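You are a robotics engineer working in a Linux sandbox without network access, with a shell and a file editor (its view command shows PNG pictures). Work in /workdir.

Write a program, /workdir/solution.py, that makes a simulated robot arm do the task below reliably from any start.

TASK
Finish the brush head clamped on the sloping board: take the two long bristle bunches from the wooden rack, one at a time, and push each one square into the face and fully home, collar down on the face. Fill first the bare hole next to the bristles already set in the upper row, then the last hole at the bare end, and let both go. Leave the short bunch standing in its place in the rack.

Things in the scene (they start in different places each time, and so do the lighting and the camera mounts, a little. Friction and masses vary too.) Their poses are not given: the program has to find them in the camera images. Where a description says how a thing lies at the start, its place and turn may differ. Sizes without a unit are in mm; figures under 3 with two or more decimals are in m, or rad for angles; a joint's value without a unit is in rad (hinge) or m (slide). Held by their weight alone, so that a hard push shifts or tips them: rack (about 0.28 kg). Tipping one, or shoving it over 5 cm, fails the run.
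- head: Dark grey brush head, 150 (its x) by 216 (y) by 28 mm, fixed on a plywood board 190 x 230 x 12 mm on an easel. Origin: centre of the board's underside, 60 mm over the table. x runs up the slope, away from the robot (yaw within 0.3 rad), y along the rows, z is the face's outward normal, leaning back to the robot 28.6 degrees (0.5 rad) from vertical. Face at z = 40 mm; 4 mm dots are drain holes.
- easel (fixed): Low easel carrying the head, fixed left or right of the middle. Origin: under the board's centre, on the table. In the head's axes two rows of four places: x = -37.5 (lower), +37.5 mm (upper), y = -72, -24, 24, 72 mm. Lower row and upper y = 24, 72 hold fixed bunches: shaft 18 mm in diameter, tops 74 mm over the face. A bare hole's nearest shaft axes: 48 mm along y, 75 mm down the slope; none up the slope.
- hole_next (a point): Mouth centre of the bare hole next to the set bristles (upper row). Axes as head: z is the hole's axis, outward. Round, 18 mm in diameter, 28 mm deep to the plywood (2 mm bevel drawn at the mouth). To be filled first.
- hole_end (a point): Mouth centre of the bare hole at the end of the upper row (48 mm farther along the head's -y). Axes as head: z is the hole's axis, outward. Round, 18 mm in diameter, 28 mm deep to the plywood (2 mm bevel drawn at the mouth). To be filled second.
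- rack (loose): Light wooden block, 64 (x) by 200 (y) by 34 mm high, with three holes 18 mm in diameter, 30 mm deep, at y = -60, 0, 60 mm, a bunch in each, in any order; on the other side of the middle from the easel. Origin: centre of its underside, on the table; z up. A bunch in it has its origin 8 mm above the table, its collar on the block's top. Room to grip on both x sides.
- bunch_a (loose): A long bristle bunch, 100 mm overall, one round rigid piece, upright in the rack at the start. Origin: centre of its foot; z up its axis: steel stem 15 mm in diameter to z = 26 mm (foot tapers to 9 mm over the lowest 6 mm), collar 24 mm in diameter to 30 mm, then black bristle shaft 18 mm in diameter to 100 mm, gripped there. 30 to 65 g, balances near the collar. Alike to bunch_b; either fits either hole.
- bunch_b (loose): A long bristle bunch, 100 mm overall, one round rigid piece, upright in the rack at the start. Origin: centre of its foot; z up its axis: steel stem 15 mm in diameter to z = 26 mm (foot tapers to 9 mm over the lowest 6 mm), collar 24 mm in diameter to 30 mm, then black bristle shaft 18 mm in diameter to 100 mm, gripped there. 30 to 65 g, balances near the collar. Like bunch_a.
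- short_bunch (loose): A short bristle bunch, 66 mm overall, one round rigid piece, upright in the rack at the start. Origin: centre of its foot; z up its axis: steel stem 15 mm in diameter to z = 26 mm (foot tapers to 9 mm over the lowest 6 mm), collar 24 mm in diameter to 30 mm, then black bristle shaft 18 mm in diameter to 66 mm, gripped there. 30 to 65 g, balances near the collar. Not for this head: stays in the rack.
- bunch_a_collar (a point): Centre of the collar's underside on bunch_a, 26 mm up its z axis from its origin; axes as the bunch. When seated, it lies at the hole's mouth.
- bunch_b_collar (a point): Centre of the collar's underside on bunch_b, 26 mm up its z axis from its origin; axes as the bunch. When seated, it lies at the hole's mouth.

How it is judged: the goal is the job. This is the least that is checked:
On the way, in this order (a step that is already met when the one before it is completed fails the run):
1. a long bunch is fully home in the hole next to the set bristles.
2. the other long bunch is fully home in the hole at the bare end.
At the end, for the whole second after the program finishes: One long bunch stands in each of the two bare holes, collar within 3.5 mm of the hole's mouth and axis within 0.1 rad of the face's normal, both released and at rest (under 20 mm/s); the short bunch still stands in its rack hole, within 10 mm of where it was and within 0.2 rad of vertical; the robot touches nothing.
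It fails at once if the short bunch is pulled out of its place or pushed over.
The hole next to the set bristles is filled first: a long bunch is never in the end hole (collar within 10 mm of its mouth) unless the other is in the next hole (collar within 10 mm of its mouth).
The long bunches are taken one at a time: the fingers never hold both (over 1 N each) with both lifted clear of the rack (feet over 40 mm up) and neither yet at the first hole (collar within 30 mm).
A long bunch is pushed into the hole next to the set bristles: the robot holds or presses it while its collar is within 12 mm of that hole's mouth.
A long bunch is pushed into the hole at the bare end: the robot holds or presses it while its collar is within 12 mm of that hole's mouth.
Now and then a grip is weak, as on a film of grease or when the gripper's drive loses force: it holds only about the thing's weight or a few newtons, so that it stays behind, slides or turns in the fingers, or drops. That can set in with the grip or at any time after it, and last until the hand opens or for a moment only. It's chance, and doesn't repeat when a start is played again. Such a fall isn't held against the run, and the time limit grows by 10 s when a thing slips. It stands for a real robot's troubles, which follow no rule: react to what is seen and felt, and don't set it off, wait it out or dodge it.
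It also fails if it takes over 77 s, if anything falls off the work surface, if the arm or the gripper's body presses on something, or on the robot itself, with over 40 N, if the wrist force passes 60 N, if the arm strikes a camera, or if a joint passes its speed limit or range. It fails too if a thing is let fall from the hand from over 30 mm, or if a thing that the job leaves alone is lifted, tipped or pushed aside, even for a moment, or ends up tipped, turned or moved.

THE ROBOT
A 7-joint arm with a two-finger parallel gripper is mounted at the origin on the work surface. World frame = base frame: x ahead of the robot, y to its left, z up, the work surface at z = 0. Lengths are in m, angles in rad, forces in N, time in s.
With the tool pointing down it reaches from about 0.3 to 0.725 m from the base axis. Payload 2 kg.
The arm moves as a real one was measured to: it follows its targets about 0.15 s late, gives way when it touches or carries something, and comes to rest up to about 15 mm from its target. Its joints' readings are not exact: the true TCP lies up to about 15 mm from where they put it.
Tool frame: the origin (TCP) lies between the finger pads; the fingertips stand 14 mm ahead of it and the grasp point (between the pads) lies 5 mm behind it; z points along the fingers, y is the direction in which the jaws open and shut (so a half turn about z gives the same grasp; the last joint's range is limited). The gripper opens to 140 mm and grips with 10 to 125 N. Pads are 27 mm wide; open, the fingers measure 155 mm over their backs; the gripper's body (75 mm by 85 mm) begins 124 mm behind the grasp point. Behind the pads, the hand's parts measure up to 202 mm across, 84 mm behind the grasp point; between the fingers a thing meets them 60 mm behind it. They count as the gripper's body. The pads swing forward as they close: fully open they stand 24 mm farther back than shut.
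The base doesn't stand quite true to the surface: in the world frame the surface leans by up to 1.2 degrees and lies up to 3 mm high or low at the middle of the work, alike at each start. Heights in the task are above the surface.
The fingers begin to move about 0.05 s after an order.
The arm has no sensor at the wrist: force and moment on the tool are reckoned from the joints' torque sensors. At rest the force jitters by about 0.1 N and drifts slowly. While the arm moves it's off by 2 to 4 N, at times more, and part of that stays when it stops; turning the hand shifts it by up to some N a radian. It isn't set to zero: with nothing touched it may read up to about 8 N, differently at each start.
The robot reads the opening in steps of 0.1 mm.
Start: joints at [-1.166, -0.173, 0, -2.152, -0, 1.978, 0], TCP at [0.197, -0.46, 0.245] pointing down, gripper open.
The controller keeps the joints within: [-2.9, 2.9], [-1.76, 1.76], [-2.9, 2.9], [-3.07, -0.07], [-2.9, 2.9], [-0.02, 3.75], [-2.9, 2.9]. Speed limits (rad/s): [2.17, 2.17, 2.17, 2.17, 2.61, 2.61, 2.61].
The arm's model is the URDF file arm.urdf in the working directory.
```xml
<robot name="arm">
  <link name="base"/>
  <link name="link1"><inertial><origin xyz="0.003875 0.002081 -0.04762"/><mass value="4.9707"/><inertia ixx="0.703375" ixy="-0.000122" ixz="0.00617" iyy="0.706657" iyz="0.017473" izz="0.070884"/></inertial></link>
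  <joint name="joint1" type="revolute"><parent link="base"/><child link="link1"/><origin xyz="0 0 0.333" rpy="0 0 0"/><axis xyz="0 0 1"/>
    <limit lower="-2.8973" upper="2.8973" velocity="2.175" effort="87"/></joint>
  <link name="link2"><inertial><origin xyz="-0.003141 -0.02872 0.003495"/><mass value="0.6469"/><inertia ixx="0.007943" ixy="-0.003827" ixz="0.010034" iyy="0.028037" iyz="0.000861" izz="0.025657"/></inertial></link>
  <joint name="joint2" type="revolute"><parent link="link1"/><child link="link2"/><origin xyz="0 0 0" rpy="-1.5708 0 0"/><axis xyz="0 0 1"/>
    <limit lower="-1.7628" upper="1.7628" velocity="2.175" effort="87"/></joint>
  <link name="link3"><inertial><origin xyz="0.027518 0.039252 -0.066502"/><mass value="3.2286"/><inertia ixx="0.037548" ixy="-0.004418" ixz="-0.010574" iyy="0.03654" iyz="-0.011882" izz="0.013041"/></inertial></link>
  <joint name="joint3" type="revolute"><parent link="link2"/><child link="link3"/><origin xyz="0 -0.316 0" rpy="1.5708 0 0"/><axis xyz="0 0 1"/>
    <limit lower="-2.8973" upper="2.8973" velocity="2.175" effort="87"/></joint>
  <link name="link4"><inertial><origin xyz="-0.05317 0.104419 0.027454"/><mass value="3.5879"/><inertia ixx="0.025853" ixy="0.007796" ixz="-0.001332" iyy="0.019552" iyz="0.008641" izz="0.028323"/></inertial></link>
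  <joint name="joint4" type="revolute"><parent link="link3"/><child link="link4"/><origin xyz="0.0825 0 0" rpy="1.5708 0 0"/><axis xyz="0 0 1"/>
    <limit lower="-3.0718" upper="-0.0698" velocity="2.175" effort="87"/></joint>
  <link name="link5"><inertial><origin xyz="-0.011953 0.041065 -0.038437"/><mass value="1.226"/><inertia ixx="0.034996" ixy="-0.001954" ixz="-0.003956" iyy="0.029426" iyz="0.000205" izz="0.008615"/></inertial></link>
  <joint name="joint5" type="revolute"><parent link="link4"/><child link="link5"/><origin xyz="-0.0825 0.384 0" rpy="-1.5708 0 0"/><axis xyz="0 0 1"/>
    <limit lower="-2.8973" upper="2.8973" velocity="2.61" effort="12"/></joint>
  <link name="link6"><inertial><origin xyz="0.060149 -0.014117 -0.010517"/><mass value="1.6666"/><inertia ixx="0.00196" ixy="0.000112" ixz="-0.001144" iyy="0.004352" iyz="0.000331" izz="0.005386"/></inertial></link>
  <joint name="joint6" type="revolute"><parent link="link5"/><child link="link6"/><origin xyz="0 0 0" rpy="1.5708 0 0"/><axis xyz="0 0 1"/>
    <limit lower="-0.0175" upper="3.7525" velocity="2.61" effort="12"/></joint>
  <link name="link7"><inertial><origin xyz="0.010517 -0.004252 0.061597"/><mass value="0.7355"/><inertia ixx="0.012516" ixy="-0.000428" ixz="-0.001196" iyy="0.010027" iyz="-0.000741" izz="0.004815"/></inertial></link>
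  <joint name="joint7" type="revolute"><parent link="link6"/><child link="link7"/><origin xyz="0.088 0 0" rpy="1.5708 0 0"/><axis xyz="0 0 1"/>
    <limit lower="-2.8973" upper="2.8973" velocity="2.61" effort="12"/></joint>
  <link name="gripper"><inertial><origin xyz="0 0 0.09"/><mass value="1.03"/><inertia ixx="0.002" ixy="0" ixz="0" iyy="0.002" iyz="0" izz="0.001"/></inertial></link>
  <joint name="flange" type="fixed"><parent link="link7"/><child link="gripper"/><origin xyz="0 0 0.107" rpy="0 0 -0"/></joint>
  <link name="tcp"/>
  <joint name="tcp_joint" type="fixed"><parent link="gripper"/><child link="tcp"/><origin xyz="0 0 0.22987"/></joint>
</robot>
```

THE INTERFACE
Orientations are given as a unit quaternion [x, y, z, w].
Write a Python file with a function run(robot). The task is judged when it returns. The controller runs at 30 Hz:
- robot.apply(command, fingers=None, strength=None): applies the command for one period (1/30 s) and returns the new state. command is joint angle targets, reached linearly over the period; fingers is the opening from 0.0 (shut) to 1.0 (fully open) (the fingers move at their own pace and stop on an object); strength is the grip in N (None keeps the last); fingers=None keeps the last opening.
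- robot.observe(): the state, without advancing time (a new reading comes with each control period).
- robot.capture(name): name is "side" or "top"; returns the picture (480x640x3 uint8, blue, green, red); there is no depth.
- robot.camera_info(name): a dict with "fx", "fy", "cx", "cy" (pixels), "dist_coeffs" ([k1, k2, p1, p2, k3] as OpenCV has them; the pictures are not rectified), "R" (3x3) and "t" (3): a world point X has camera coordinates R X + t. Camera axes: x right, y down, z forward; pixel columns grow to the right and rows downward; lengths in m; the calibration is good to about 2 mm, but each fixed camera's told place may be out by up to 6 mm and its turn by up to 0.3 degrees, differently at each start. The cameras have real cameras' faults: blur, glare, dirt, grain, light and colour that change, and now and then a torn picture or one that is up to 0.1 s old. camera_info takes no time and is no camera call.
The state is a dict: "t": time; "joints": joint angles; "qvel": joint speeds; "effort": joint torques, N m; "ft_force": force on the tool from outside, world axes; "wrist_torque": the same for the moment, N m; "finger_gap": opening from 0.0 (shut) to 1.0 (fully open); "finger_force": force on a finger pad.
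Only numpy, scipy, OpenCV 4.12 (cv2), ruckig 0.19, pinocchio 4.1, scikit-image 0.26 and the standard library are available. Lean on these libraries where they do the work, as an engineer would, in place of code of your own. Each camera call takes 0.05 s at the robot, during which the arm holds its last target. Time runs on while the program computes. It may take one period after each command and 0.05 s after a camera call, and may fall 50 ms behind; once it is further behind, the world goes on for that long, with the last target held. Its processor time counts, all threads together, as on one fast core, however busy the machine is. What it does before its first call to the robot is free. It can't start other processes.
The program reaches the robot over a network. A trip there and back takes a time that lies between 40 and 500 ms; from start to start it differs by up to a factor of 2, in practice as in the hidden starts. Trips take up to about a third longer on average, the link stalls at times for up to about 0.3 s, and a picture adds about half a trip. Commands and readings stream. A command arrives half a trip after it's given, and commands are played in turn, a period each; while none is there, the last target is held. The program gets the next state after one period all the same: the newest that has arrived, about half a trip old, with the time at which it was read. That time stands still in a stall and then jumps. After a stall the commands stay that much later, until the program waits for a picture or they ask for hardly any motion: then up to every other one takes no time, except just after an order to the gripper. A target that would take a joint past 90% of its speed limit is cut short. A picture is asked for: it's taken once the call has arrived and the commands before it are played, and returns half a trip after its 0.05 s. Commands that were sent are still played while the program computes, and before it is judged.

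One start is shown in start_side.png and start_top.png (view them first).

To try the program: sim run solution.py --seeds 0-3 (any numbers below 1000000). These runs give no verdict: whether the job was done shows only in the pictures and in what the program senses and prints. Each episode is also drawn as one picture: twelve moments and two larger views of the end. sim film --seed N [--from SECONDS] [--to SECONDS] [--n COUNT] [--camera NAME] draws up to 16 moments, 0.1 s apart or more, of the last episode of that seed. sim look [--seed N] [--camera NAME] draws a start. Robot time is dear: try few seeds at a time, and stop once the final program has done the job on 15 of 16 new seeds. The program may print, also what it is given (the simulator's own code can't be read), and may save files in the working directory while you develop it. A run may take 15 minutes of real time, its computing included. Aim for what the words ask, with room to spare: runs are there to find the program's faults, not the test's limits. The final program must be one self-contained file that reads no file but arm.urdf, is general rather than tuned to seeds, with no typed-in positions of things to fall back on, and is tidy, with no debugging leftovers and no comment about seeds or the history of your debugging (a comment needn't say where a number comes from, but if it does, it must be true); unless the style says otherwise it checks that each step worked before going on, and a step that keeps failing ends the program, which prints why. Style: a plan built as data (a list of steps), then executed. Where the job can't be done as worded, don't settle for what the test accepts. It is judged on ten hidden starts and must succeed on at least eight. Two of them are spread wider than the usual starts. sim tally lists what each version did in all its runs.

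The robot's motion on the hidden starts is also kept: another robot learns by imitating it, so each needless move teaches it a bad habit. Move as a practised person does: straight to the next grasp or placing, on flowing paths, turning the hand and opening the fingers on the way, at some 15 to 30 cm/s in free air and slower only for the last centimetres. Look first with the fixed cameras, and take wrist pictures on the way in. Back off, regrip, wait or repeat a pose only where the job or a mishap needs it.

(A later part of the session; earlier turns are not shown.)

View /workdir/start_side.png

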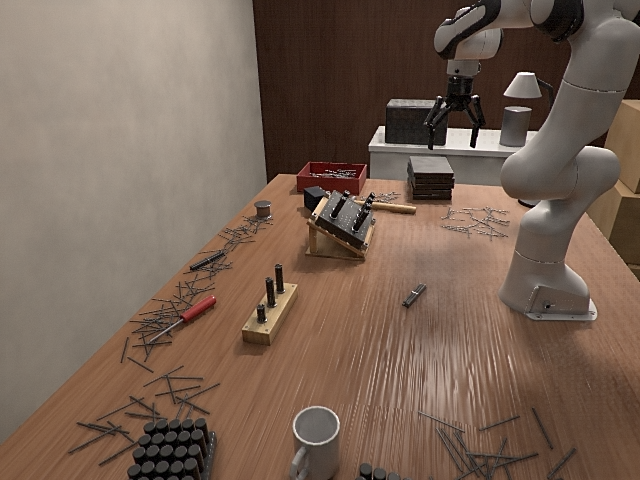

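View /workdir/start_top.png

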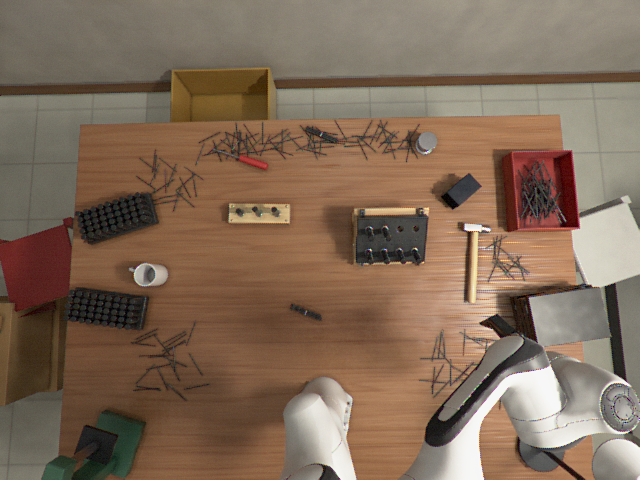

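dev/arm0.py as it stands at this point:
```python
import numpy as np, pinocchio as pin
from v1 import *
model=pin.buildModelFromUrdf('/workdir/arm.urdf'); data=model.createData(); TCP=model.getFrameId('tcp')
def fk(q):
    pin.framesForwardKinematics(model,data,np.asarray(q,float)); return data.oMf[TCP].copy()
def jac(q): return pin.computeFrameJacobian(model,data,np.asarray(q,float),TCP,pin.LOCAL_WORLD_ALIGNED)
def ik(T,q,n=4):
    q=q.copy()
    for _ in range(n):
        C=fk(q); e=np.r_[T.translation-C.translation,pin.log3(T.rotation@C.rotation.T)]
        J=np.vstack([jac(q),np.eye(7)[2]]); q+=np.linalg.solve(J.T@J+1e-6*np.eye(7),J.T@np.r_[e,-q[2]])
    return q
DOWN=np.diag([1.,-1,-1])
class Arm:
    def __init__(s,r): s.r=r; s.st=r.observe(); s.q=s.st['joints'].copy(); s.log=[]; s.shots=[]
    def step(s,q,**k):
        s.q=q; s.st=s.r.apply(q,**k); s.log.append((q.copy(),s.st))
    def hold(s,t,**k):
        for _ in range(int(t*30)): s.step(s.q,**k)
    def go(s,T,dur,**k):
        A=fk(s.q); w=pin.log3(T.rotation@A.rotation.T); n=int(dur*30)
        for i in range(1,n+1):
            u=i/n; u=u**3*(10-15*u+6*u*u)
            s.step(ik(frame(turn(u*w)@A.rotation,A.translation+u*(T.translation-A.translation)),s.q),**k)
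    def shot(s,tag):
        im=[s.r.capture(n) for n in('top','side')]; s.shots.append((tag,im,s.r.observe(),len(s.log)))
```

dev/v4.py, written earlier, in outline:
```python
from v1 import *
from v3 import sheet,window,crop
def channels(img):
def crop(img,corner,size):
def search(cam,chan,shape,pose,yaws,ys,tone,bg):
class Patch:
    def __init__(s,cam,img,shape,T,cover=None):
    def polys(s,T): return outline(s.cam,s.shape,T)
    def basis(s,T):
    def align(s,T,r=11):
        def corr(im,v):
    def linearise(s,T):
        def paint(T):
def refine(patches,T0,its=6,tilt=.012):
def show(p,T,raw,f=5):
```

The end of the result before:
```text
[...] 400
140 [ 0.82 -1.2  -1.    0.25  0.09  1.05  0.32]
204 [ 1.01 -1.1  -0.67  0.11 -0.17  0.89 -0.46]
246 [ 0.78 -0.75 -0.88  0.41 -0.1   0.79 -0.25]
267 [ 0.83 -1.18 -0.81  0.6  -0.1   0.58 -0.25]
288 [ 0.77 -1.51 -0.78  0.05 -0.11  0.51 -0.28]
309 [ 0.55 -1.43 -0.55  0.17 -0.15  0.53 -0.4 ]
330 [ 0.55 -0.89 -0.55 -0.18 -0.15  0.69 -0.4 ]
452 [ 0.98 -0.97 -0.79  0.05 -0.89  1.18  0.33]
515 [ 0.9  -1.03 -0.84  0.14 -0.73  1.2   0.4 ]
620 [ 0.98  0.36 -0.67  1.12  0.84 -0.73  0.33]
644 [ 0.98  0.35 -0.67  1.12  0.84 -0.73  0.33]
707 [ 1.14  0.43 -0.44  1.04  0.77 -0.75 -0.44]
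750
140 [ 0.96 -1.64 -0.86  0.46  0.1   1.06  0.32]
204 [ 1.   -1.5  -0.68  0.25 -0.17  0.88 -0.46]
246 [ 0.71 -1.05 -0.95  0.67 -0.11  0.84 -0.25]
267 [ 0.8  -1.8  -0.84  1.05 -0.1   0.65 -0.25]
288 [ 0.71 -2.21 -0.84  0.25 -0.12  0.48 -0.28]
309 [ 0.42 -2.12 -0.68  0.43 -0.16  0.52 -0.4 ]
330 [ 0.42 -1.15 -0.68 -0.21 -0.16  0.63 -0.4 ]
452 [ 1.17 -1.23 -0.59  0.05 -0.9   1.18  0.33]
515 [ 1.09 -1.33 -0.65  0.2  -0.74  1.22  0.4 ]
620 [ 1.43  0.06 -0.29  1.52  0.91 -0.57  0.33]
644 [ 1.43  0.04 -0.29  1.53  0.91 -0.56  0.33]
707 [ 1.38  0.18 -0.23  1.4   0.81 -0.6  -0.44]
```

```bash
cd /workdir/dev; cat > g1.py <<'E'
from arm0 import *; from v4 import *; import pickle
def slab(yz,hw): return np.array([[x,y,z] for y,z in yz for x in(-hw,hw)])
def bar(a,b,r,hw):
    an=np.arange(8)*np.pi/4; c=r*np.c_[np.cos(an),np.sin(an)]
    return slab(np.r_[a+c,b+c],hw)
def hand_shape(gap):
    s=(gap/2-.005)/.1; link=.1*np.array([s,np.sqrt(1-s*s)]); th=np.arcsin(s)
    A=np.array([.0127,-.156]); B=A+link; tip=B[1]+.070; h=gap/2
    C=np.array([.0306,-.1625]); a=th+.93; D=C+.0317*np.array([np.sin(a),np.cos(a)]); E=C+link
    half=[slab([(h,tip),(h+.0075,tip),(h,tip-.065),(h+.0075,tip-.065)],.0135),
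          slab([(h+.007,tip-.034),(h+.0135,tip-.036),(h+.0135,tip-.07),(h+.007,tip-.07)],.008),
          bar(A,B,.006,.0175),bar(D,E,.006,.0135),bar(E,B,.005,.008),bar(C,D,.006,.005)]
    P=half+[p*[1,-1,1] for p in half]
    P+=[np.r_[ring((0,0),.0375,-.228),ring((0,0),.0375,-.18)],slab([(y*k,z) for k in(-1,1) for y,z in((.035,-.18),(.0425,-.162),(.016,-.128))],.013)]
    return [Part('hand',p,None) for p in P]
if __name__=='__main__':
  out=[]
  for f in('440','572'):
    d=pickle.load(open(f'../data/p1_{f}.pkl','rb')); cams=[Camera(i) for i in d['info']]; cam=cams[1]
    bg=d['shots'][0][1][1].astype(np.float32).mean(2)
    for tag,im,st,n in d['shots'][5:]:
        T=fk(st['joints']); polys=outline(cam,lambda e:hand_shape(st['finger_gap']*.14),T)
        cr,sz=window(polys,24); I=crop(im[1].astype(np.float32).mean(2),cr,sz); B=crop(bg,cr,sz)
        E=np.clip((B-I)/np.maximum(B-25,20),0,1)-.5; E*=np.clip((B-25)/60,0,1)
        al=soften(raster(polys,{'hand':255},cr+20,sz-40)); sc=cv2.matchTemplate(E,al,cv2.TM_CCORR); sh=np.array(cv2.minMaxLoc(sc)[3])-20; print(tag,sh)
        z=cv2.resize((255*(crop(im[1],cr,sz)/255)**.5).astype(np.uint8),None,fx=4,fy=4,interpolation=cv2.INTER_CUBIC)
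        m=raster(polys,{'hand':255},cr-sh,sz); z[cv2.Canny(m,50,100)>0]=(0,255,0); out.append(z)
  sheet(out,3,'/tmp/a.png')
E
python3 g1.py
```

View /tmp/a.png

```text
near x shut [4 7]
near x open [4 8]
near y open [4 6]
near x shut [4 6]
near x open [4 7]
near y open [4 5]
```

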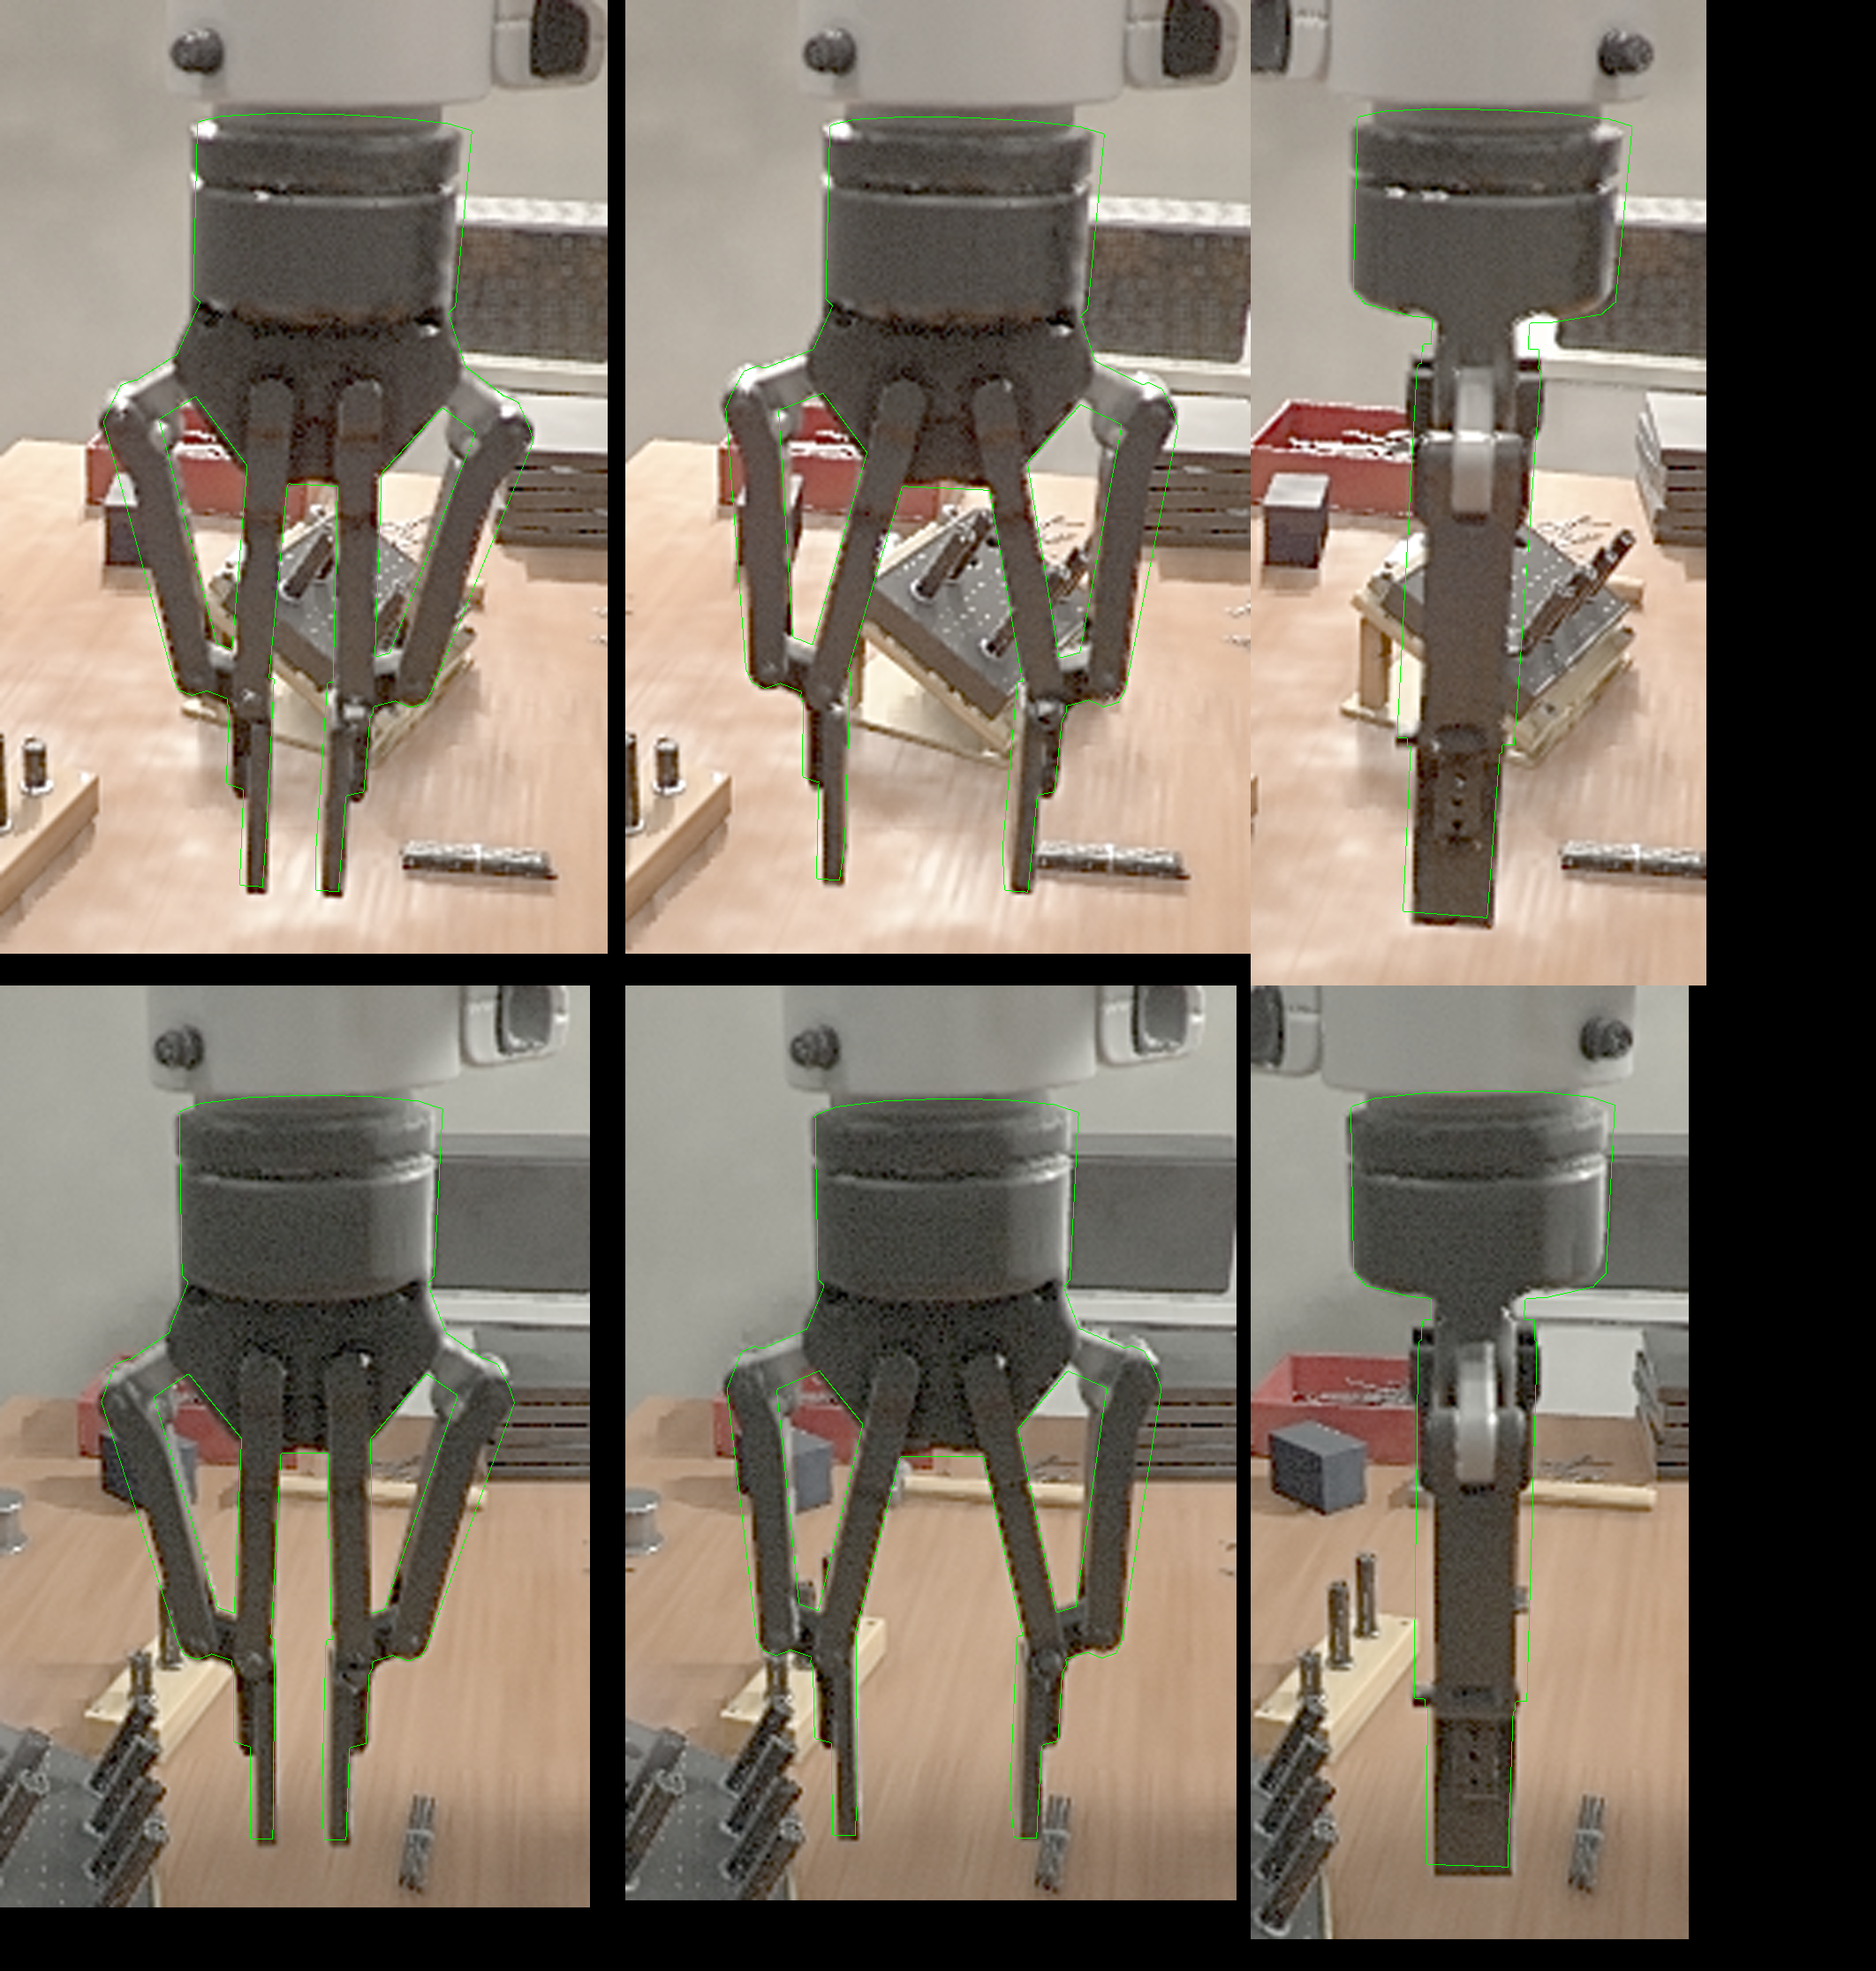

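```bash
cd /workdir/dev; cat > g2.py <<'E'
from arm0 import *; from v4 import *; import pickle
from g1 import slab,bar
from scipy.optimize import least_squares
from scipy.ndimage import map_coordinates
def hand_shape(gap):
    s=(gap/2-.005)/.1; link=.1*np.array([s,np.sqrt(1-s*s)]); th=np.arcsin(s)
    A=np.array([.0127,-.156]); B=A+link; tip=B[1]+.0705; h=gap/2
    C=np.array([.0306,-.1625]); a=th+.93; D=C+.0317*np.array([np.sin(a),np.cos(a)]); E=C+link
    K=D+.22*(E-D)-.003*np.array([link[1],-link[0]])*10
    half=[slab([(h,tip),(h+.0075,tip),(h,tip-.065),(h+.0075,tip-.065)],.0135),
          slab([(h+.007,tip-.033),(h+.013,tip-.035),(h+.013,tip-.07),(h+.007,tip-.07)],.008),
          bar(A,B,.006,.0135),bar(A,A+.4*link,.006,.0185),bar(D,K,.006,.0135),bar(K,E,.006,.0135),bar(E,B,.005,.008),bar(C,D,.006,.005)]
    P=half+[p*[1,-1,1] for p in half]
    P+=[np.r_[ring((0,0),.0372,-.225),ring((0,0),.0372,-.181)],slab([(y*k,z) for k in(-1,1) for y,z in((.035,-.18),(.0425,-.162),(.016,-.129))],.012)]
    return [Part('hand',p,None) for p in P]
def sight_hand(cam,img,bg,T,gap,reach=12):
    polys=outline(cam,lambda e:hand_shape(gap),T); cr,sz=window(polys,reach+4)
    I=crop(img,cr,sz); B=crop(bg,cr,sz)
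    al=soften(raster(polys,{'hand':255},cr,sz))
    dark=np.percentile(I[al>.9],30)
    E=(np.clip((B-I)/np.maximum(B-dark,20),0,1)-.5)*np.clip((B-dark)/60,0,1)
    sc=cv2.matchTemplate(E,al[reach:-reach,reach:-reach],cv2.TM_CCORR); x=np.r_[np.array(cv2.minMaxLoc(sc)[3])-reach,0.]
    c=cam.project(T.translation)-cr; vv,uu=np.indices(I.shape)
    for it in range(6):
        M=cv2.getRotationMatrix2D(tuple(c),-np.degrees(x[2]),1); M[:,2]+=x[:2]
        a=cv2.warpAffine(al,M,tuple(sz)); out=(cv2.dilate(a,np.ones((3,3)))<.05).astype(np.float32)
        bl=lambda v:cv2.GaussianBlur(v.astype(np.float32),(0,0),5)
        back=B*(bl(I*out)+1)/(bl(B*out)+1); dark=np.median(I[a>.9])
        gy,gx=np.gradient(a); m=np.hypot(gx,gy)>.03
        r=(I-a*dark-(1-a)*back)[m]; k=(back-dark)[m]
        J=np.c_[gx[m],gy[m],(-gx*(vv-c[1]-x[1])+gy*(uu-c[0]-x[0]))[m],np.hypot(gx,gy)[m]]*k[:,None]
        sig=1.5*np.median(abs(r))+1; w=1/(1+(r/(2.5*sig))**2)/sig**2
        H=(J.T*w)@J; d=np.linalg.solve(H,(J.T*w)@r); x+=d[:3]
    return x,np.sqrt(np.diag(np.linalg.inv(H)))[:3],polys,cr,sz,M
def cap_edges(img,c0):
    g=cv2.GaussianBlur(img,(0,0),.8); cr=np.rint(c0).astype(int)-45; I=crop(g,cr,(91,91))
    best=[]
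    for r in(16,18,20,23,26):
        t=np.zeros((61,61),np.float32); cv2.circle(t,(30,30),r+3,1,-1); cv2.circle(t,(30,30),r,-.35,-1)
        _,v,_,at=cv2.minMaxLoc(cv2.matchTemplate(I,t,cv2.TM_CCOEFF_NORMED,mask=(t!=0).astype(np.float32))); best.append((v,at,r))
    v,at,r=max(best); c=cr+at+30.
    an=np.arange(48)*np.pi/24; rr=np.arange(r-6,r+6,.25); D=np.c_[np.cos(an),np.sin(an)]
    P=c+D[:,None]*rr[None,:,None]; pr=map_coordinates(g,[P[...,1],P[...,0]],order=3,mode='nearest')
    k=np.gradient(pr,axis=1).argmax(1); return P[np.arange(48),k]
J6=model.getJointId('joint6')
def link6(q): fk(q); return data.oMi[J6].copy()
if __name__=='__main__':
  np.set_printoptions(precision=2,suppress=True,linewidth=200)
  out=[];o2=[];obs=[]
  for f in('440','572'):
    d=pickle.load(open(f'../data/p1_{f}.pkl','rb')); cams=[Camera(i) for i in d['info']]; cam=cams[1]
    G=lambda i:channels(i)[...,0]
    for j,(tag,im,st,n) in enumerate(d['shots']):
        T=fk(st['joints']); bg=G(d['shots'][0 if j else 1][1][1])
        x,sd,polys,cr,sz,M=sight_hand(cam,G(im[1]),bg,T,st['finger_gap']*.14); print(tag,x*[1,1,1e3],sd*[1,1,1e3])
        e=None
        if j<5:
            z=cv2.resize((255*(crop(im[1],cr,sz)/255)**.5).astype(np.uint8),None,fx=3,fy=3,interpolation=cv2.INTER_CUBIC)
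            m=raster([(n,(p-cr)@M[:,:2].T+M[:,2]) for n,p in polys],{'hand':255},np.zeros(2),sz); m=cv2.resize(m,z.shape[1::-1]); z[cv2.Canny(m,50,100)>0]=(0,255,0); out.append(z)
            c0=cams[0].project(T.act(np.array([0,0,-.415]))); e=cap_edges(G(im[0]),c0); cr=np.rint(c0).astype(int)-40
            z=cv2.resize(crop(im[0],cr,(80,80)),None,fx=4,fy=4)
            for p in e: cv2.circle(z,tuple(np.rint((p-cr+.5)*4).astype(int)),1,(0,255,0),-1)
            o2.append(z)
        obs.append((f,tag,st['joints'],x,e))
  sheet(out,5,'/tmp/a.png'); sheet(o2,5,'/tmp/b.png'); pickle.dump(obs,open('/tmp/obs.pkl','wb'))
E
python3 g2.py
```

View /tmp/a.png

View /tmp/b.png

```text
start [-2.99  2.95  9.1 ] [0.05 0.05 1.62]
rack x [-0.12  5.55 -5.66] [0.04 0.05 0.95]
rack y [-0.14  5.59 -4.75] [0.05 0.06 1.1 ]
head y [-1.36  3.1  19.28] [0.06 0.06 1.17]
head x [-1.17  2.66 10.08] [0.04 0.04 0.81]
near x shut [  5.18   8.36 -18.52] [0.02 0.03 0.27]
near x open [  5.07   8.94 -18.25] [0.03 0.03 0.29]
near y open [  5.49   7.59 -20.25] [0.04 0.05 0.36]
start [-2.59  1.58  2.98] [0.07 0.05 1.77]
rack x [-1.94  2.14 10.95] [0.09 0.06 1.82]
rack y [-1.31  2.27 -3.7 ] [0.13 0.08 2.24]
head y [ 1.68  2.1  -4.12] [0.06 0.06 0.74]
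head x [ 1.47  2.94 -5.49] [0.04 0.04 0.56]
near x shut [  5.06   7.31 -17.63] [0.03 0.03 0.35]
near x open [  4.96   7.62 -15.84] [0.03 0.04 0.38]
near y open [  5.43   4.53 -18.04] [0.05 0.05 0.45]
```

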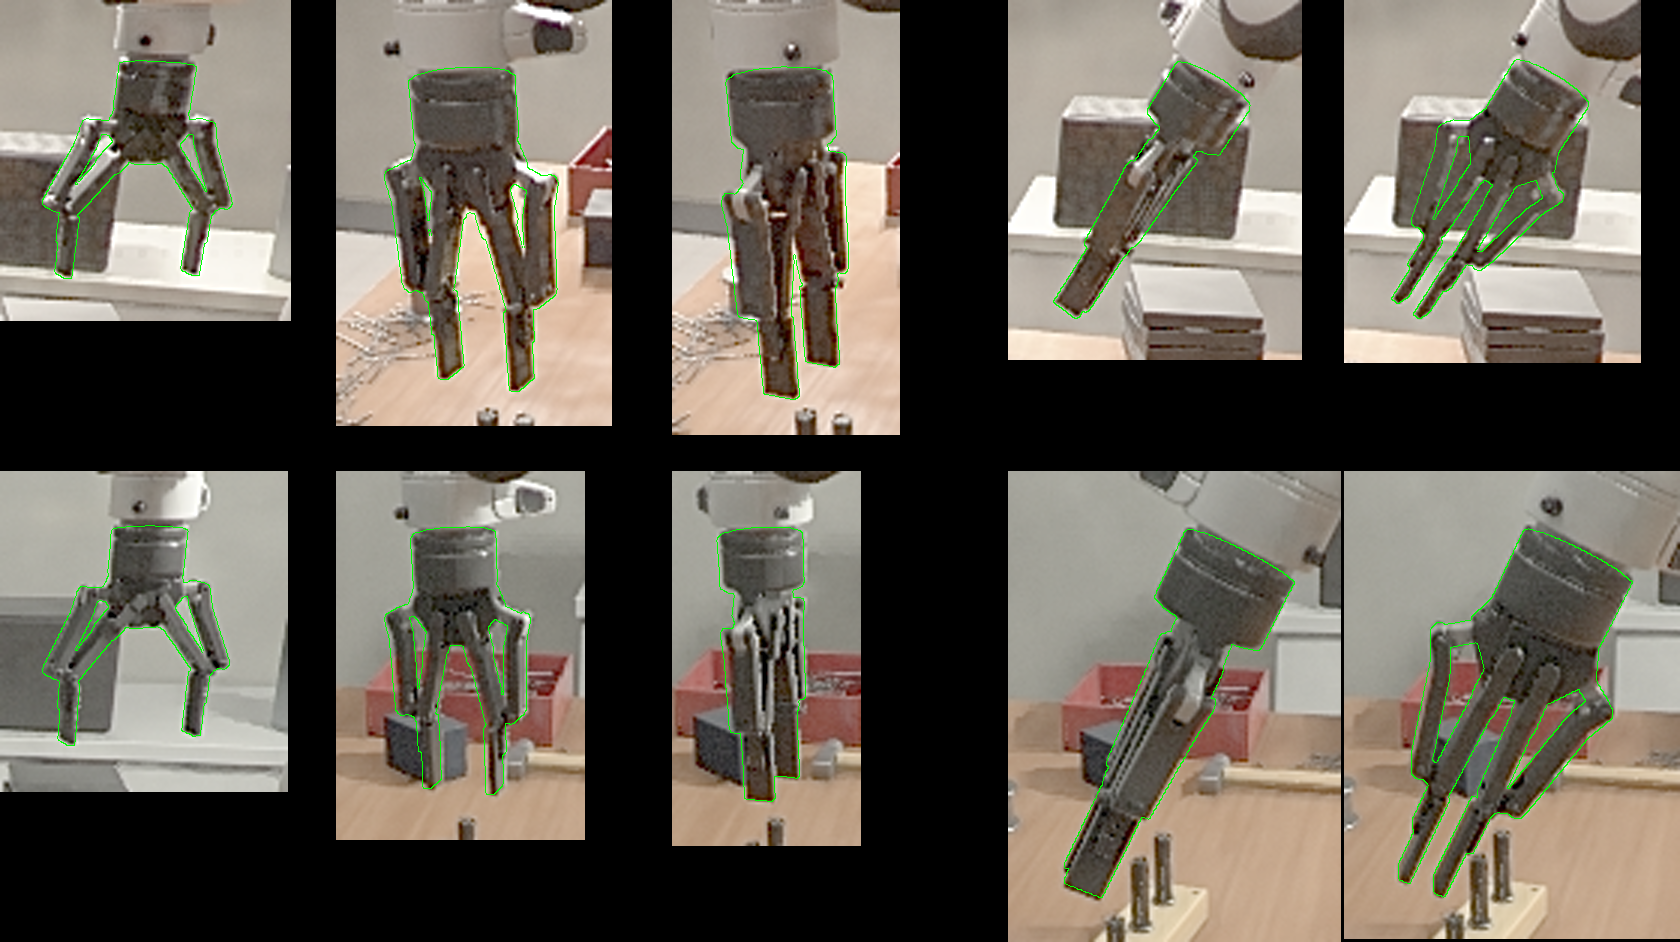

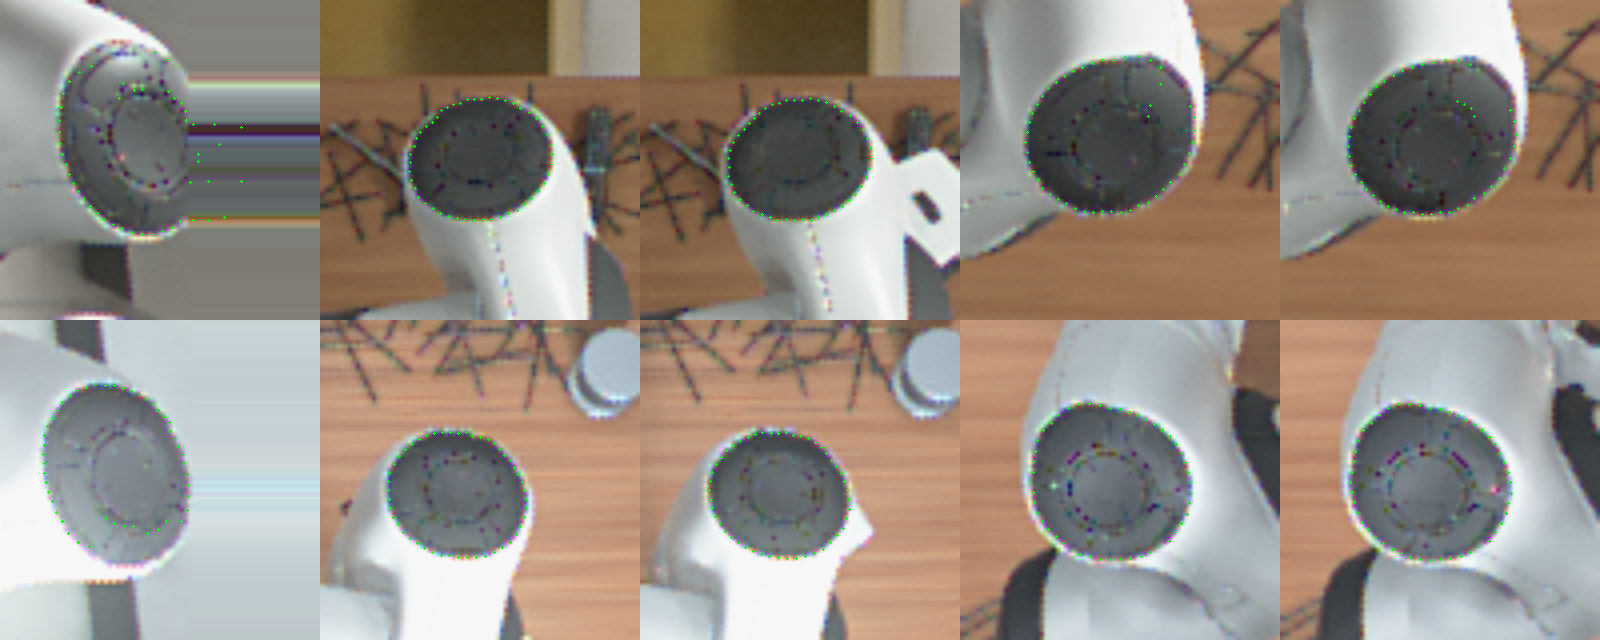

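```bash
cd /workdir; cat > dev/arm1.py <<'E'
from arm0 import *
import ruckig
from collections import deque
DT=1/30
KQ=np.diag([40.,30,50,25,35,25,10]); DQ=np.diag([4.,6,5,5,3,2,1])
KX=np.diag([400.]*3+[15.]*3); DX=np.diag([37.]*3+[2.]*3)
FRICTION=np.array([1.0,.9,.7,.55,.87,.9,.38])
FL=model.getFrameId('gripper')
class Servo:
    def __init__(s,r):
        s.r=r; s.st=r.observe(); s.q=s.st['joints'].copy(); s.v=np.zeros(7); s.a=np.zeros(7); s.rub=np.zeros(7); s.trim=np.zeros(7)
        s.past=deque([s.q]*12,12); s.log=[]; s.shots=[]; s.sag=0; s.cmd=s.q.copy()
    def step(s,q,force=np.zeros(3),learn=True,**k):
        v=(q-s.q)/DT; s.a+=.5*((v-s.v)/DT-s.a); s.q,s.v=q,v
        J=pin.computeFrameJacobian(model,data,q,FL,pin.LOCAL_WORLD_ALIGNED); Jt=jac(q)
        K=KQ+J.T@KX@J; D=DQ+J.T@DX@J
        E=np.array(s.past)[:-1]-s.st['joints']; e=E[np.argmin(np.einsum('ij,jk,ik->i',E,K,E))]
        if not learn: e=e*0
        drive=v*DT+6*DT*np.sign(e)*np.maximum(abs(e)-.001,0)
        s.rub+=(np.sign(drive)-s.rub)*np.minimum(1-np.exp(-abs(drive)/.001),.4)
        s.trim=np.clip(s.trim+1.5*DT*K@e,-.6,.6)
        s.sag=min(1,s.sag+DT*2)
        tau=D@v+pin.rnea(model,data,q,v,s.a)-pin.computeGeneralizedGravity(model,data,q)+.9*FRICTION*s.rub+s.trim+Jt[:3].T@(force+s.sag*Z)
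        s.cmd=q+np.linalg.solve(K,tau); s.past.append(q)
        s.st=s.r.apply(s.cmd,**k); s.log.append((s.cmd.copy(),s.st,q.copy(),s.rub.copy(),s.trim.copy()))
    def hold(s,t,**k):
        for _ in range(int(t*30)): s.step(s.q,**k)
    def go(s,T,speed=.28,**k):
        A=fk(s.q); w=pin.log3(T.rotation@A.rotation.T); L=max(np.linalg.norm(T.translation-A.translation),.2*np.linalg.norm(w),1e-4)
        i=ruckig.InputParameter(1); i.current_position=[0]; i.target_position=[L]; i.max_velocity=[speed]; i.max_acceleration=[.8]; i.max_jerk=[4]
        tr=ruckig.Trajectory(1); ruckig.Ruckig(1).calculate(i,tr)
        for t in np.arange(DT,tr.duration+DT,DT):
            u=tr.at_time(min(t,tr.duration))[0][0]/L
            s.step(ik(frame(turn(u*w)@A.rotation,A.translation+u*(T.translation-A.translation)),s.q,2),**k)
    def shot(s,tag):
        im=[s.r.capture(n) for n in('top','side')]; s.shots.append((tag,im,s.r.observe(),len(s.log)))
E
cat > probe2.py <<'E'
import sys; sys.path.insert(0,'/workdir/dev')
from arm1 import *
import pickle
def run(robot):
    info=[robot.camera_info(n) for n in('top','side')]
    a=Servo(robot); a.shot('start'); key=int(a.shots[0][1][0].sum()); rng=np.random.default_rng(key)
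    P=[(.43,-.3,0),(.64,-.22,0),(.62,-.25,1),(.42,-.15,1),(.52,0,0),(.6,.1,1),(.66,.2,0),(.45,.28,0),(.43,.25,1),(.58,.3,1)]
    for n,(x,y,t) in enumerate(P):
        R=turn(rng.uniform(-.3,.3)*Z)@turn(-.5*t*Y)@turn(-np.pi/2*Z)@DOWN
        T=frame(R,[x+rng.uniform(-.02,.02),y+rng.uniform(-.03,.03),.26]); fi=.13 if t else .32
        if n in(1,2,7):
            a.go(frame(R,T.translation-.05*R[:,2]+.004*rng.normal(size=3)),fingers=fi); a.hold(.2); a.go(T,.1)
        else: a.go(T,fingers=fi)
        a.hold(.4); a.shot(f'{n}')
    pickle.dump(dict(info=info,log=a.log,shots=a.shots),open(f'data/p2_{key}.pkl','wb')); print(key)
E
sim run probe2.py --seeds 2-3
cat > dev/an3.py <<'E'
from arm1 import *; import pickle,glob,sys
np.set_printoptions(precision=1,suppress=True,linewidth=200)
for f in sorted(glob.glob('../data/p2_*')):
    d=pickle.load(open(f,'rb')); L=d['log']
    tip=lambda q:fk(q).act(np.array([0,0,.08]))
    for tag,im,st,n in d['shots'][1:]:
        print(tag,[((tip(s['joints'])-tip(L[n-1][2]))*1e3) for s in(L[n-12][1],L[n-8][1],L[n-4][1],L[n-1][1],st)],(st['joints']-L[n-1][2])*1e3,L[n-1][4]*10)
    n=d['shots'][3][3]
    for i in range(n-44,n,2):
        q=L[i][2]; print(i,fk(q).rotation.T@(tip(L[i][1]['joints'])-tip(L[n-1][2]))*1e3,fk(q).rotation.T@(tip(q)-tip(L[n-1][2]))*1e3,L[i][3],L[i][1]['ft_force'])
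E
cd dev; python3 an3.py
```

```text
seed 2: ran (24.17 s)
  peaks (forces smoothed over 0.04 s; joint_speed as a share of its limit): {'wrist_N': 5.16, 'joint_speed': 0.85}
  printed:
    104978746
seed 3: ran (23.51 s)
  peaks (forces smoothed over 0.04 s; joint_speed as a share of its limit): {'wrist_N': 5.27, 'joint_speed': 0.86}
  printed:
    114787487
seed 2 drawn, picture: /workdir/pics/film_22_2.png
seed 3 drawn, picture: /workdir/pics/film_22_3.png
2 run
0 [array([ 1.5, -1.9, -0.5]), array([-1.7, -2.2, -0.7]), array([-0.5,  0.1, -0.8]), array([ 0.5,  1.5, -0.8]), array([-0.1,  1.5, -0.8])] [ 5.3  7.7 -3.2  8.5  0.  -9.1 10.6] [ 1.1 -3.  -0.8 -1.3  0.3 -1.1  1.2]
1 [array([-0.1, -1.8, -2.7]), array([ 2.3, -2.5,  1.4]), array([ 2.6, -2. ,  2.5]), array([ 1.6, -1.4,  1.3]), array([ 1.1, -0.7,  0.4])] [-0.1  0.7 -0.4  1.6  0.   1.8 -0.1] [ 0.4 -4.5  1.9 -0.8 -1.4  3.2 -0.7]
2 [array([ 2.5, -0.6, -4.3]), array([ 4.7, -2.7,  1.6]), array([ 4.6, -2.3,  3.4]), array([ 3.7, -1.2,  2.4]), array([2.3, 0.3, 0.9])] [ 1.3  3.5  0.   5.4  2.3 -0.2 -2. ] [ 0.7 -5.2 -2.2  1.5  2.9  1.2 -0.4]
3 [array([-0.3, -0.1,  4. ]), array([-0.5, -0.6,  1.6]), array([ 1.2, -1.4,  0.7]), array([ 2. , -1.8,  0.6]), array([ 1.8, -1.4,  0. ])] [-0.7 12.1  0.2  9.  -0.6  0.6 -0. ] [-0.6 -1.  -0.3  2.7 -0.5  1.5  0.4]
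4 [array([-2.5, -5.8,  3.2]), array([-6.1, -5.5,  3.3]), array([-7.7, -2.6,  0.6]), array([-6.4, -0.7, -1.2]), array([-3.2,  0.3, -1.5])] [ 3.1  1.8 -1.4  0.1 -1.7 -7.   5.5] [ 1.2 -6.  -1.2 -5.7  1.2 -0.3  0.1]
5 [array([ 3.2, -3.7,  0.8]), array([ 6.7, -4.8,  4.9]), array([ 5.9, -2.1,  4.5]), array([ 4.5, -0.5,  3.1]), array([2. , 0.4, 1. ])] [ 2.7  2.6 -1.9  2.9 -6.9  2.5  4.6] [ 0.1 -3.3 -0.6  2.2 -1.5  2.   0.5]
6 [array([ 2. , -1.5,  2.1]), array([-3.3, -2.5, 13.5]), array([-7.6, -2.2,  8.2]), array([-7.7, -1.1,  1.9]), array([-2.6,  0.6, -4.3])] [ 0.1  6.4 -1.4  1.1  5.7 -4.1 -4.7] [ 0.1  6.  -2.6 -5.3  1.8 -2.1 -1. ]
7 [array([-1.1, -3.4,  4.1]), array([ 0.9, -1.4, -0. ]), array([2.3, 1.3, 1.7]), array([2.2, 1.7, 1.7]), array([1.8, 2.3, 1.6])] [ 1.7 -2.7 -0.3 -0.9  0.4  6.6 -1.8] [ 3.7 -4.6  5.   5.   1.4  4.9 -0.9]
8 [array([ 4.2, -1.2,  0.3]), array([9.5, 0.6, 1.5]), array([8.3, 3.7, 0.9]), array([5.7, 4.4, 0.2]), array([1.9, 2.3, 0.3])] [ 3.8 10.2 -1.5  9.4 -3.9 -1.3  6.7] [-1.4 -2.3 -0.7  3.7 -1.1  2.2  2.2]
9 [array([2.9, 4.3, 2.9]), array([0.8, 2.4, 1.6]), array([-0.5, -1.4, -0.6]), array([-0.8, -3. , -1.5]), array([-0.8, -1.9, -1.4])] [-4.6  1.7  3.2  1.6  3.9 -5.3 -2.7] [ 0.7 -6.   1.7 -2.8  0.6  0.3 -0.6]
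168 [ -1.5   5.6 -39.6] [  0.4  -2.1 -45.7] [-0.6  0.6  1.   0.6  1.   1.  -1. ] [-4.3 -0.9 -3.5]
170 [ -1.7   0.5 -39.3] [  0.4  -2.1 -45.7] [-0.8  0.6  0.2  0.8  1.  -0.3 -1. ] [-3.2 -2.  -2.6]
172 [ -1.9  -4.  -40.2] [  0.4  -2.1 -45.7] [-0.9  0.1 -0.6  0.9  0.  -0.7 -0.3] [-2.2 -0.4 -2.6]
174 [ -0.9  -7.5 -41.5] [  0.4  -2.1 -45.7] [-0.9 -0.6 -0.8  1.  -0.6 -0.9  0.3] [-1.5 -0.5 -2. ]
176 [  0.4  -9.8 -42.9] [  0.4  -2.1 -45.6] [-1.  -0.9 -0.9  1.  -0.9 -1.   0.6] [-0.6 -0.1 -2.8]
178 [  1.2 -10.1 -43.9] [  0.4  -2.1 -45. ] [-0.6 -0.9 -1.   0.9 -1.  -1.   0.8] [ 0.3 -0.9 -2.6]
180 [  1.9  -9.4 -44.8] [  0.4  -2.  -42.6] [ 0.3  0.3 -1.   0.1 -1.  -1.   0.5] [ 0.2 -0.5 -1.8]
182 [  2.   -8.3 -45.1] [  0.4  -1.8 -37.8] [ 0.8  0.8 -1.  -0.6  0.   0.3 -0.4] [ 0.1 -0.7 -1.5]
184 [  1.3  -6.3 -43.9] [  0.3  -1.5 -31.5] [ 0.9  0.9 -1.  -0.9  0.7  0.7 -0.8] [-0.6 -0.5  0.9]
186 [  0.   -2.7 -39. ] [  0.2  -1.2 -24.8] [ 1.   1.  -1.  -1.   0.9  0.9 -0.9] [-1.4 -1.6  0.9]
188 [ -1.4   2.  -29.9] [  0.2  -0.8 -18.2] [ 1.  1. -1. -1.  1.  1. -1.] [-1.8 -0.1  0.1]
190 [ -1.5   4.  -20.6] [  0.1  -0.5 -11.6] [ 1.  1. -1. -1.  1.  1. -1.] [-2.9 -0.5 -0. ]
192 [-1.4  4.3 -9.9] [ 0.1 -0.3 -5.7] [ 1.   1.  -1.  -0.9  1.   1.  -1. ] [-2.3 -0.5 -1.6]
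194 [-1.2  4.  -2.5] [ 0.  -0.1 -1.8] [ 1.   1.  -1.  -0.6  1.   1.  -1. ] [-1.7 -0.2 -1.7]
196 [-0.9  3.2  2.8] [ 0.  -0.  -0.3] [ 1.   1.  -1.  -0.3  1.   1.  -1. ] [-0.3  0.7 -2.6]
198 [-0.6  2.2  5.1] [ 0. -0. -0.] [ 1.  -0.3 -1.  -0.2  1.   1.  -1. ] [-0.5 -0.1 -2.4]
200 [ 0.2 -0.2  5. ] [0. 0. 0.] [ 1.  -0.7 -1.  -0.2  1.  -0.3 -1. ] [-1.8 -0.3 -2.6]
202 [ 1.4 -3.4  3. ] [0. 0. 0.] [ 1.  -0.9 -1.  -0.5  0.8 -0.7 -0.9] [-0.9 -0.9 -1.5]
204 [ 2.  -5.2  1. ] [0. 0. 0.] [ 1.  -1.  -1.  -0.8  0.3 -0.9 -0.4] [-1.6 -1.3 -3.3]
206 [ 2.2 -6.2 -0.3] [0. 0. 0.] [ 1.  -1.  -1.  -0.9 -0.2 -1.   0.1] [-1.  -1.6 -3.2]
208 [ 1.7 -5.9 -0.6] [0. 0. 0.] [ 1.  -1.  -1.  -1.  -0.5 -1.   0.4] [-1.  -0.8 -3.4]
210 [ 1.  -5.  -0.4] [0. 0. 0.] [ 1.  -1.  -1.  -1.  -0.7 -1.   0.6] [-1.1 -1.  -2.9]
0 [array([ 0.2, -3.1, -0.2]), array([-2.4, -3.2, -0.5]), array([-1. , -0.4, -0.7]), array([-0.2,  1.2, -0.9]), array([-0.4,  1.9, -0.8])] [ 4.9  6.5 -2.5  7.1  0.  -8.9  6.5] [ 0.3 -3.5 -1.2 -2.2 -0.2 -1.3  0.2]
1 [array([ 2.1, -0.6, -1.8]), array([ 4.1, -1. ,  1.9]), array([ 3.9, -0.9,  2.2]), array([ 3.4, -0.7,  1.5]), array([ 1.9, -0.2,  0.9])] [-0.5  2.1  1.1  4.7  0.   0.5 -0.1] [-1.5 -4.8 -0.7  1.2 -1.6  2.9 -0.6]
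2 [array([ 3.8, -0.3, -4.6]), array([ 5.3, -2.5, -1.1]), array([ 5.6, -3.1,  3.1]), array([ 4.7, -2.2,  3. ]), array([ 2.6, -0.2,  0.8])] [ 1.2  4.   0.2  4.2  2.5  3.3 -1.6] [ 1.  -5.7 -1.6  0.5  3.1  2.1 -0.4]
3 [array([-0.3, -1. ,  4.1]), array([-0.3, -1. ,  1.7]), array([ 1.3, -1.6,  1.2]), array([ 2.1, -1.9,  0.8]), array([ 1.8, -1.8,  0.1])] [ 0.4 12.5 -0.2  8.9 -6.3  1.5  7.2] [-1.  -1.1 -3.2  3.5 -1.   2.3  0.6]
4 [array([ 0.3, -5.7,  4.2]), array([-4.4, -5.4,  7. ]), array([-7.4, -3.6,  4.4]), array([-7.6, -1.1,  1.5]), array([-3.5,  0.9, -1.8])] [ 6.   2.1 -1.5  0.  -4.3 -7.5 -3.3] [ 5.1 -1.9  1.3 -5.9 -0.6 -1.1 -1.7]
5 [array([ 4.2, -4.3,  1.6]), array([ 7.3, -5.7,  5.2]), array([ 5.3, -2.6,  4.1]), array([ 3.6, -0.6,  2.7]), array([1. , 0.3, 0.7])] [ 3.2  2.4 -1.4  4.2 -5.7 -2.7  3.5] [ 0.4 -3.3  0.5  2.2 -1.2  1.3 -0.5]
6 [array([ 1.2, -0. ,  2.2]), array([-4.8,  0.4, 13.8]), array([-8.9,  0.1,  7.3]), array([-7.5,  0.2,  0.5]), array([-2.5,  1.1, -4.7])] [ 0.7  8.1 -1.8  2.8  6.2 -4.8 -3.9] [ 1.1  6.  -2.2 -4.8  2.2 -2.1 -0.8]
7 [array([ 2.7,  0.6, -2.7]), array([3.6, 2. , 1. ]), array([3.3, 2.1, 2. ]), array([2. , 1.3, 1.2]), array([0.8, 0.5, 0.2])] [-0.7 -2.5  1.3 -3.3 -0.9  5.2  0.6] [-0.8 -4.2 -0.5 -0.2  0.8  3.5 -0.2]
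8 [array([2.9, 1.2, 0.6]), array([6.8, 2.4, 2.3]), array([6.9, 2.8, 2. ]), array([5.6, 2.3, 1.2]), array([2.9, 1.4, 0.4])] [ 2.6  9.7 -2.6  8.2 -5.5  1.   3.4] [-0.5 -2.7 -0.7  2.8 -1.8  2.3 -0.2]
9 [array([4.1, 1.5, 3.7]), array([ 1. , -0.9,  2.9]), array([-1.1, -4. ,  0.4]), array([-0.9, -4.7, -0.6]), array([-0.2, -3. , -0.8])] [-3.6  2.2  2.8  2.9 -1.6 -8.1  3.2] [ 1.5 -5.9  1.6 -2.9 -0.1 -0.5  0.6]
174 [  5.2   1.6 -42.5] [  6.6  -2.5 -47.8] [-1.  -0.1  0.5  0.6  1.   0.2 -1. ] [-0.6  0.1  0.7]
176 [  5.1  -2.2 -42.7] [  6.6  -2.5 -47.8] [-1.  -0.1  0.5  0.8  1.  -0.6 -1. ] [0.9 0.8 1.8]
178 [  5.2  -5.3 -43.6] [  6.6  -2.5 -47.8] [-1.  -0.2 -0.1  0.9 -0.3 -0.8 -0.9] [-0.3  0.4  1.2]
180 [  6.1  -8.4 -45.2] [  6.6  -2.5 -47.8] [-1.  -0.5 -0.6  1.  -0.7 -0.9 -0.8] [0.8 0.3 1.2]
182 [  6.9  -9.8 -46.6] [  6.6  -2.5 -47.7] [-1.  -0.7 -0.8  1.  -0.9 -1.  -0.6] [0.1 0.  0.6]
184 [  7.4  -9.5 -47.5] [  6.5  -2.5 -47.1] [-0.8 -0.1 -0.9  1.  -1.  -1.  -0.3] [-0.1  0.3  0.3]
186 [  7.8  -8.7 -48. ] [  6.2  -2.4 -44.7] [ 0.3  0.6 -1.  -0.2 -1.  -0.4 -0.1] [-0.3 -0.2  0.2]
188 [  7.5  -7.3 -47.8] [  5.5  -2.1 -39.9] [ 0.8  0.9 -1.  -0.7 -0.9  0.5 -0.1] [-0.4 -1.   1.5]
190 [  6.7  -5.5 -45.8] [  4.6  -1.8 -33.7] [ 0.9  0.9 -1.  -0.9 -0.2  0.8 -0.2] [-0.4 -1.9  3.7]
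192 [  4.5  -1.4 -39.4] [  3.7  -1.4 -27.1] [ 1.   1.  -1.  -1.   0.6  0.9 -0.4] [ 0.3 -0.6  1.9]
194 [  2.3   2.1 -29.4] [  2.8  -1.1 -20.5] [ 1.   1.  -1.  -1.   0.8  1.  -0.6] [1.5 0.2 0.6]
196 [  1.1   3.4 -18.8] [  1.9  -0.7 -13.9] [ 1.   1.  -1.  -1.   0.9  1.  -0.8] [ 0.1 -1.2  0.2]
198 [  0.8   3.5 -14.1] [ 1.1 -0.4 -7.7] [ 1.   1.  -1.  -1.   1.   1.  -0.9] [-0.5 -0.1 -0.6]
200 [-0.   2.2 -2.4] [ 0.4 -0.2 -3. ] [ 1.  1. -1. -1.  1.  1. -1.] [-0.  -0.3 -0.3]
202 [-0.3  1.3  2. ] [ 0.1 -0.  -0.6] [ 1.  1. -1. -1.  1.  1. -1.] [ 0.1 -0.9 -1.1]
204 [-0.4  0.5  5.1] [ 0. -0. -0.] [ 1.  -0.3 -1.  -1.   1.   1.  -1. ] [ 0.9 -0.8 -0.3]
206 [-0.  -1.1  5.8] [0. 0. 0.] [ 1.  -0.7 -1.  -1.   1.   0.4 -1. ] [ 0.9 -0.5 -0.3]
208 [ 0.9 -2.9  5.1] [0. 0. 0.] [ 1.  -0.9 -1.  -1.   1.  -0.5 -1. ] [1.4 0.4 1. ]
210 [ 2.  -4.3  3.6] [0. 0. 0.] [ 1.  -1.  -1.  -1.   0.9 -0.8 -1. ] [ 0.7  0.2 -0.4]
212 [ 2.6 -5.7  1.6] [0. 0. 0.] [ 1.  -1.  -1.  -1.   0.4 -0.9 -0.8] [ 1.  -0.1 -0. ]
214 [ 2.5 -6.6  0.1] [0. 0. 0.] [ 1.  -1.  -1.  -1.  -0.2 -1.  -0.4] [ 1.1 -0.4 -0.2]
216 [ 2.  -6.1 -0.3] [0. 0. 0.] [ 1.  -1.  -1.  -1.  -0.5 -1.  -0.1] [ 1.4 -0.3  0.1]
```

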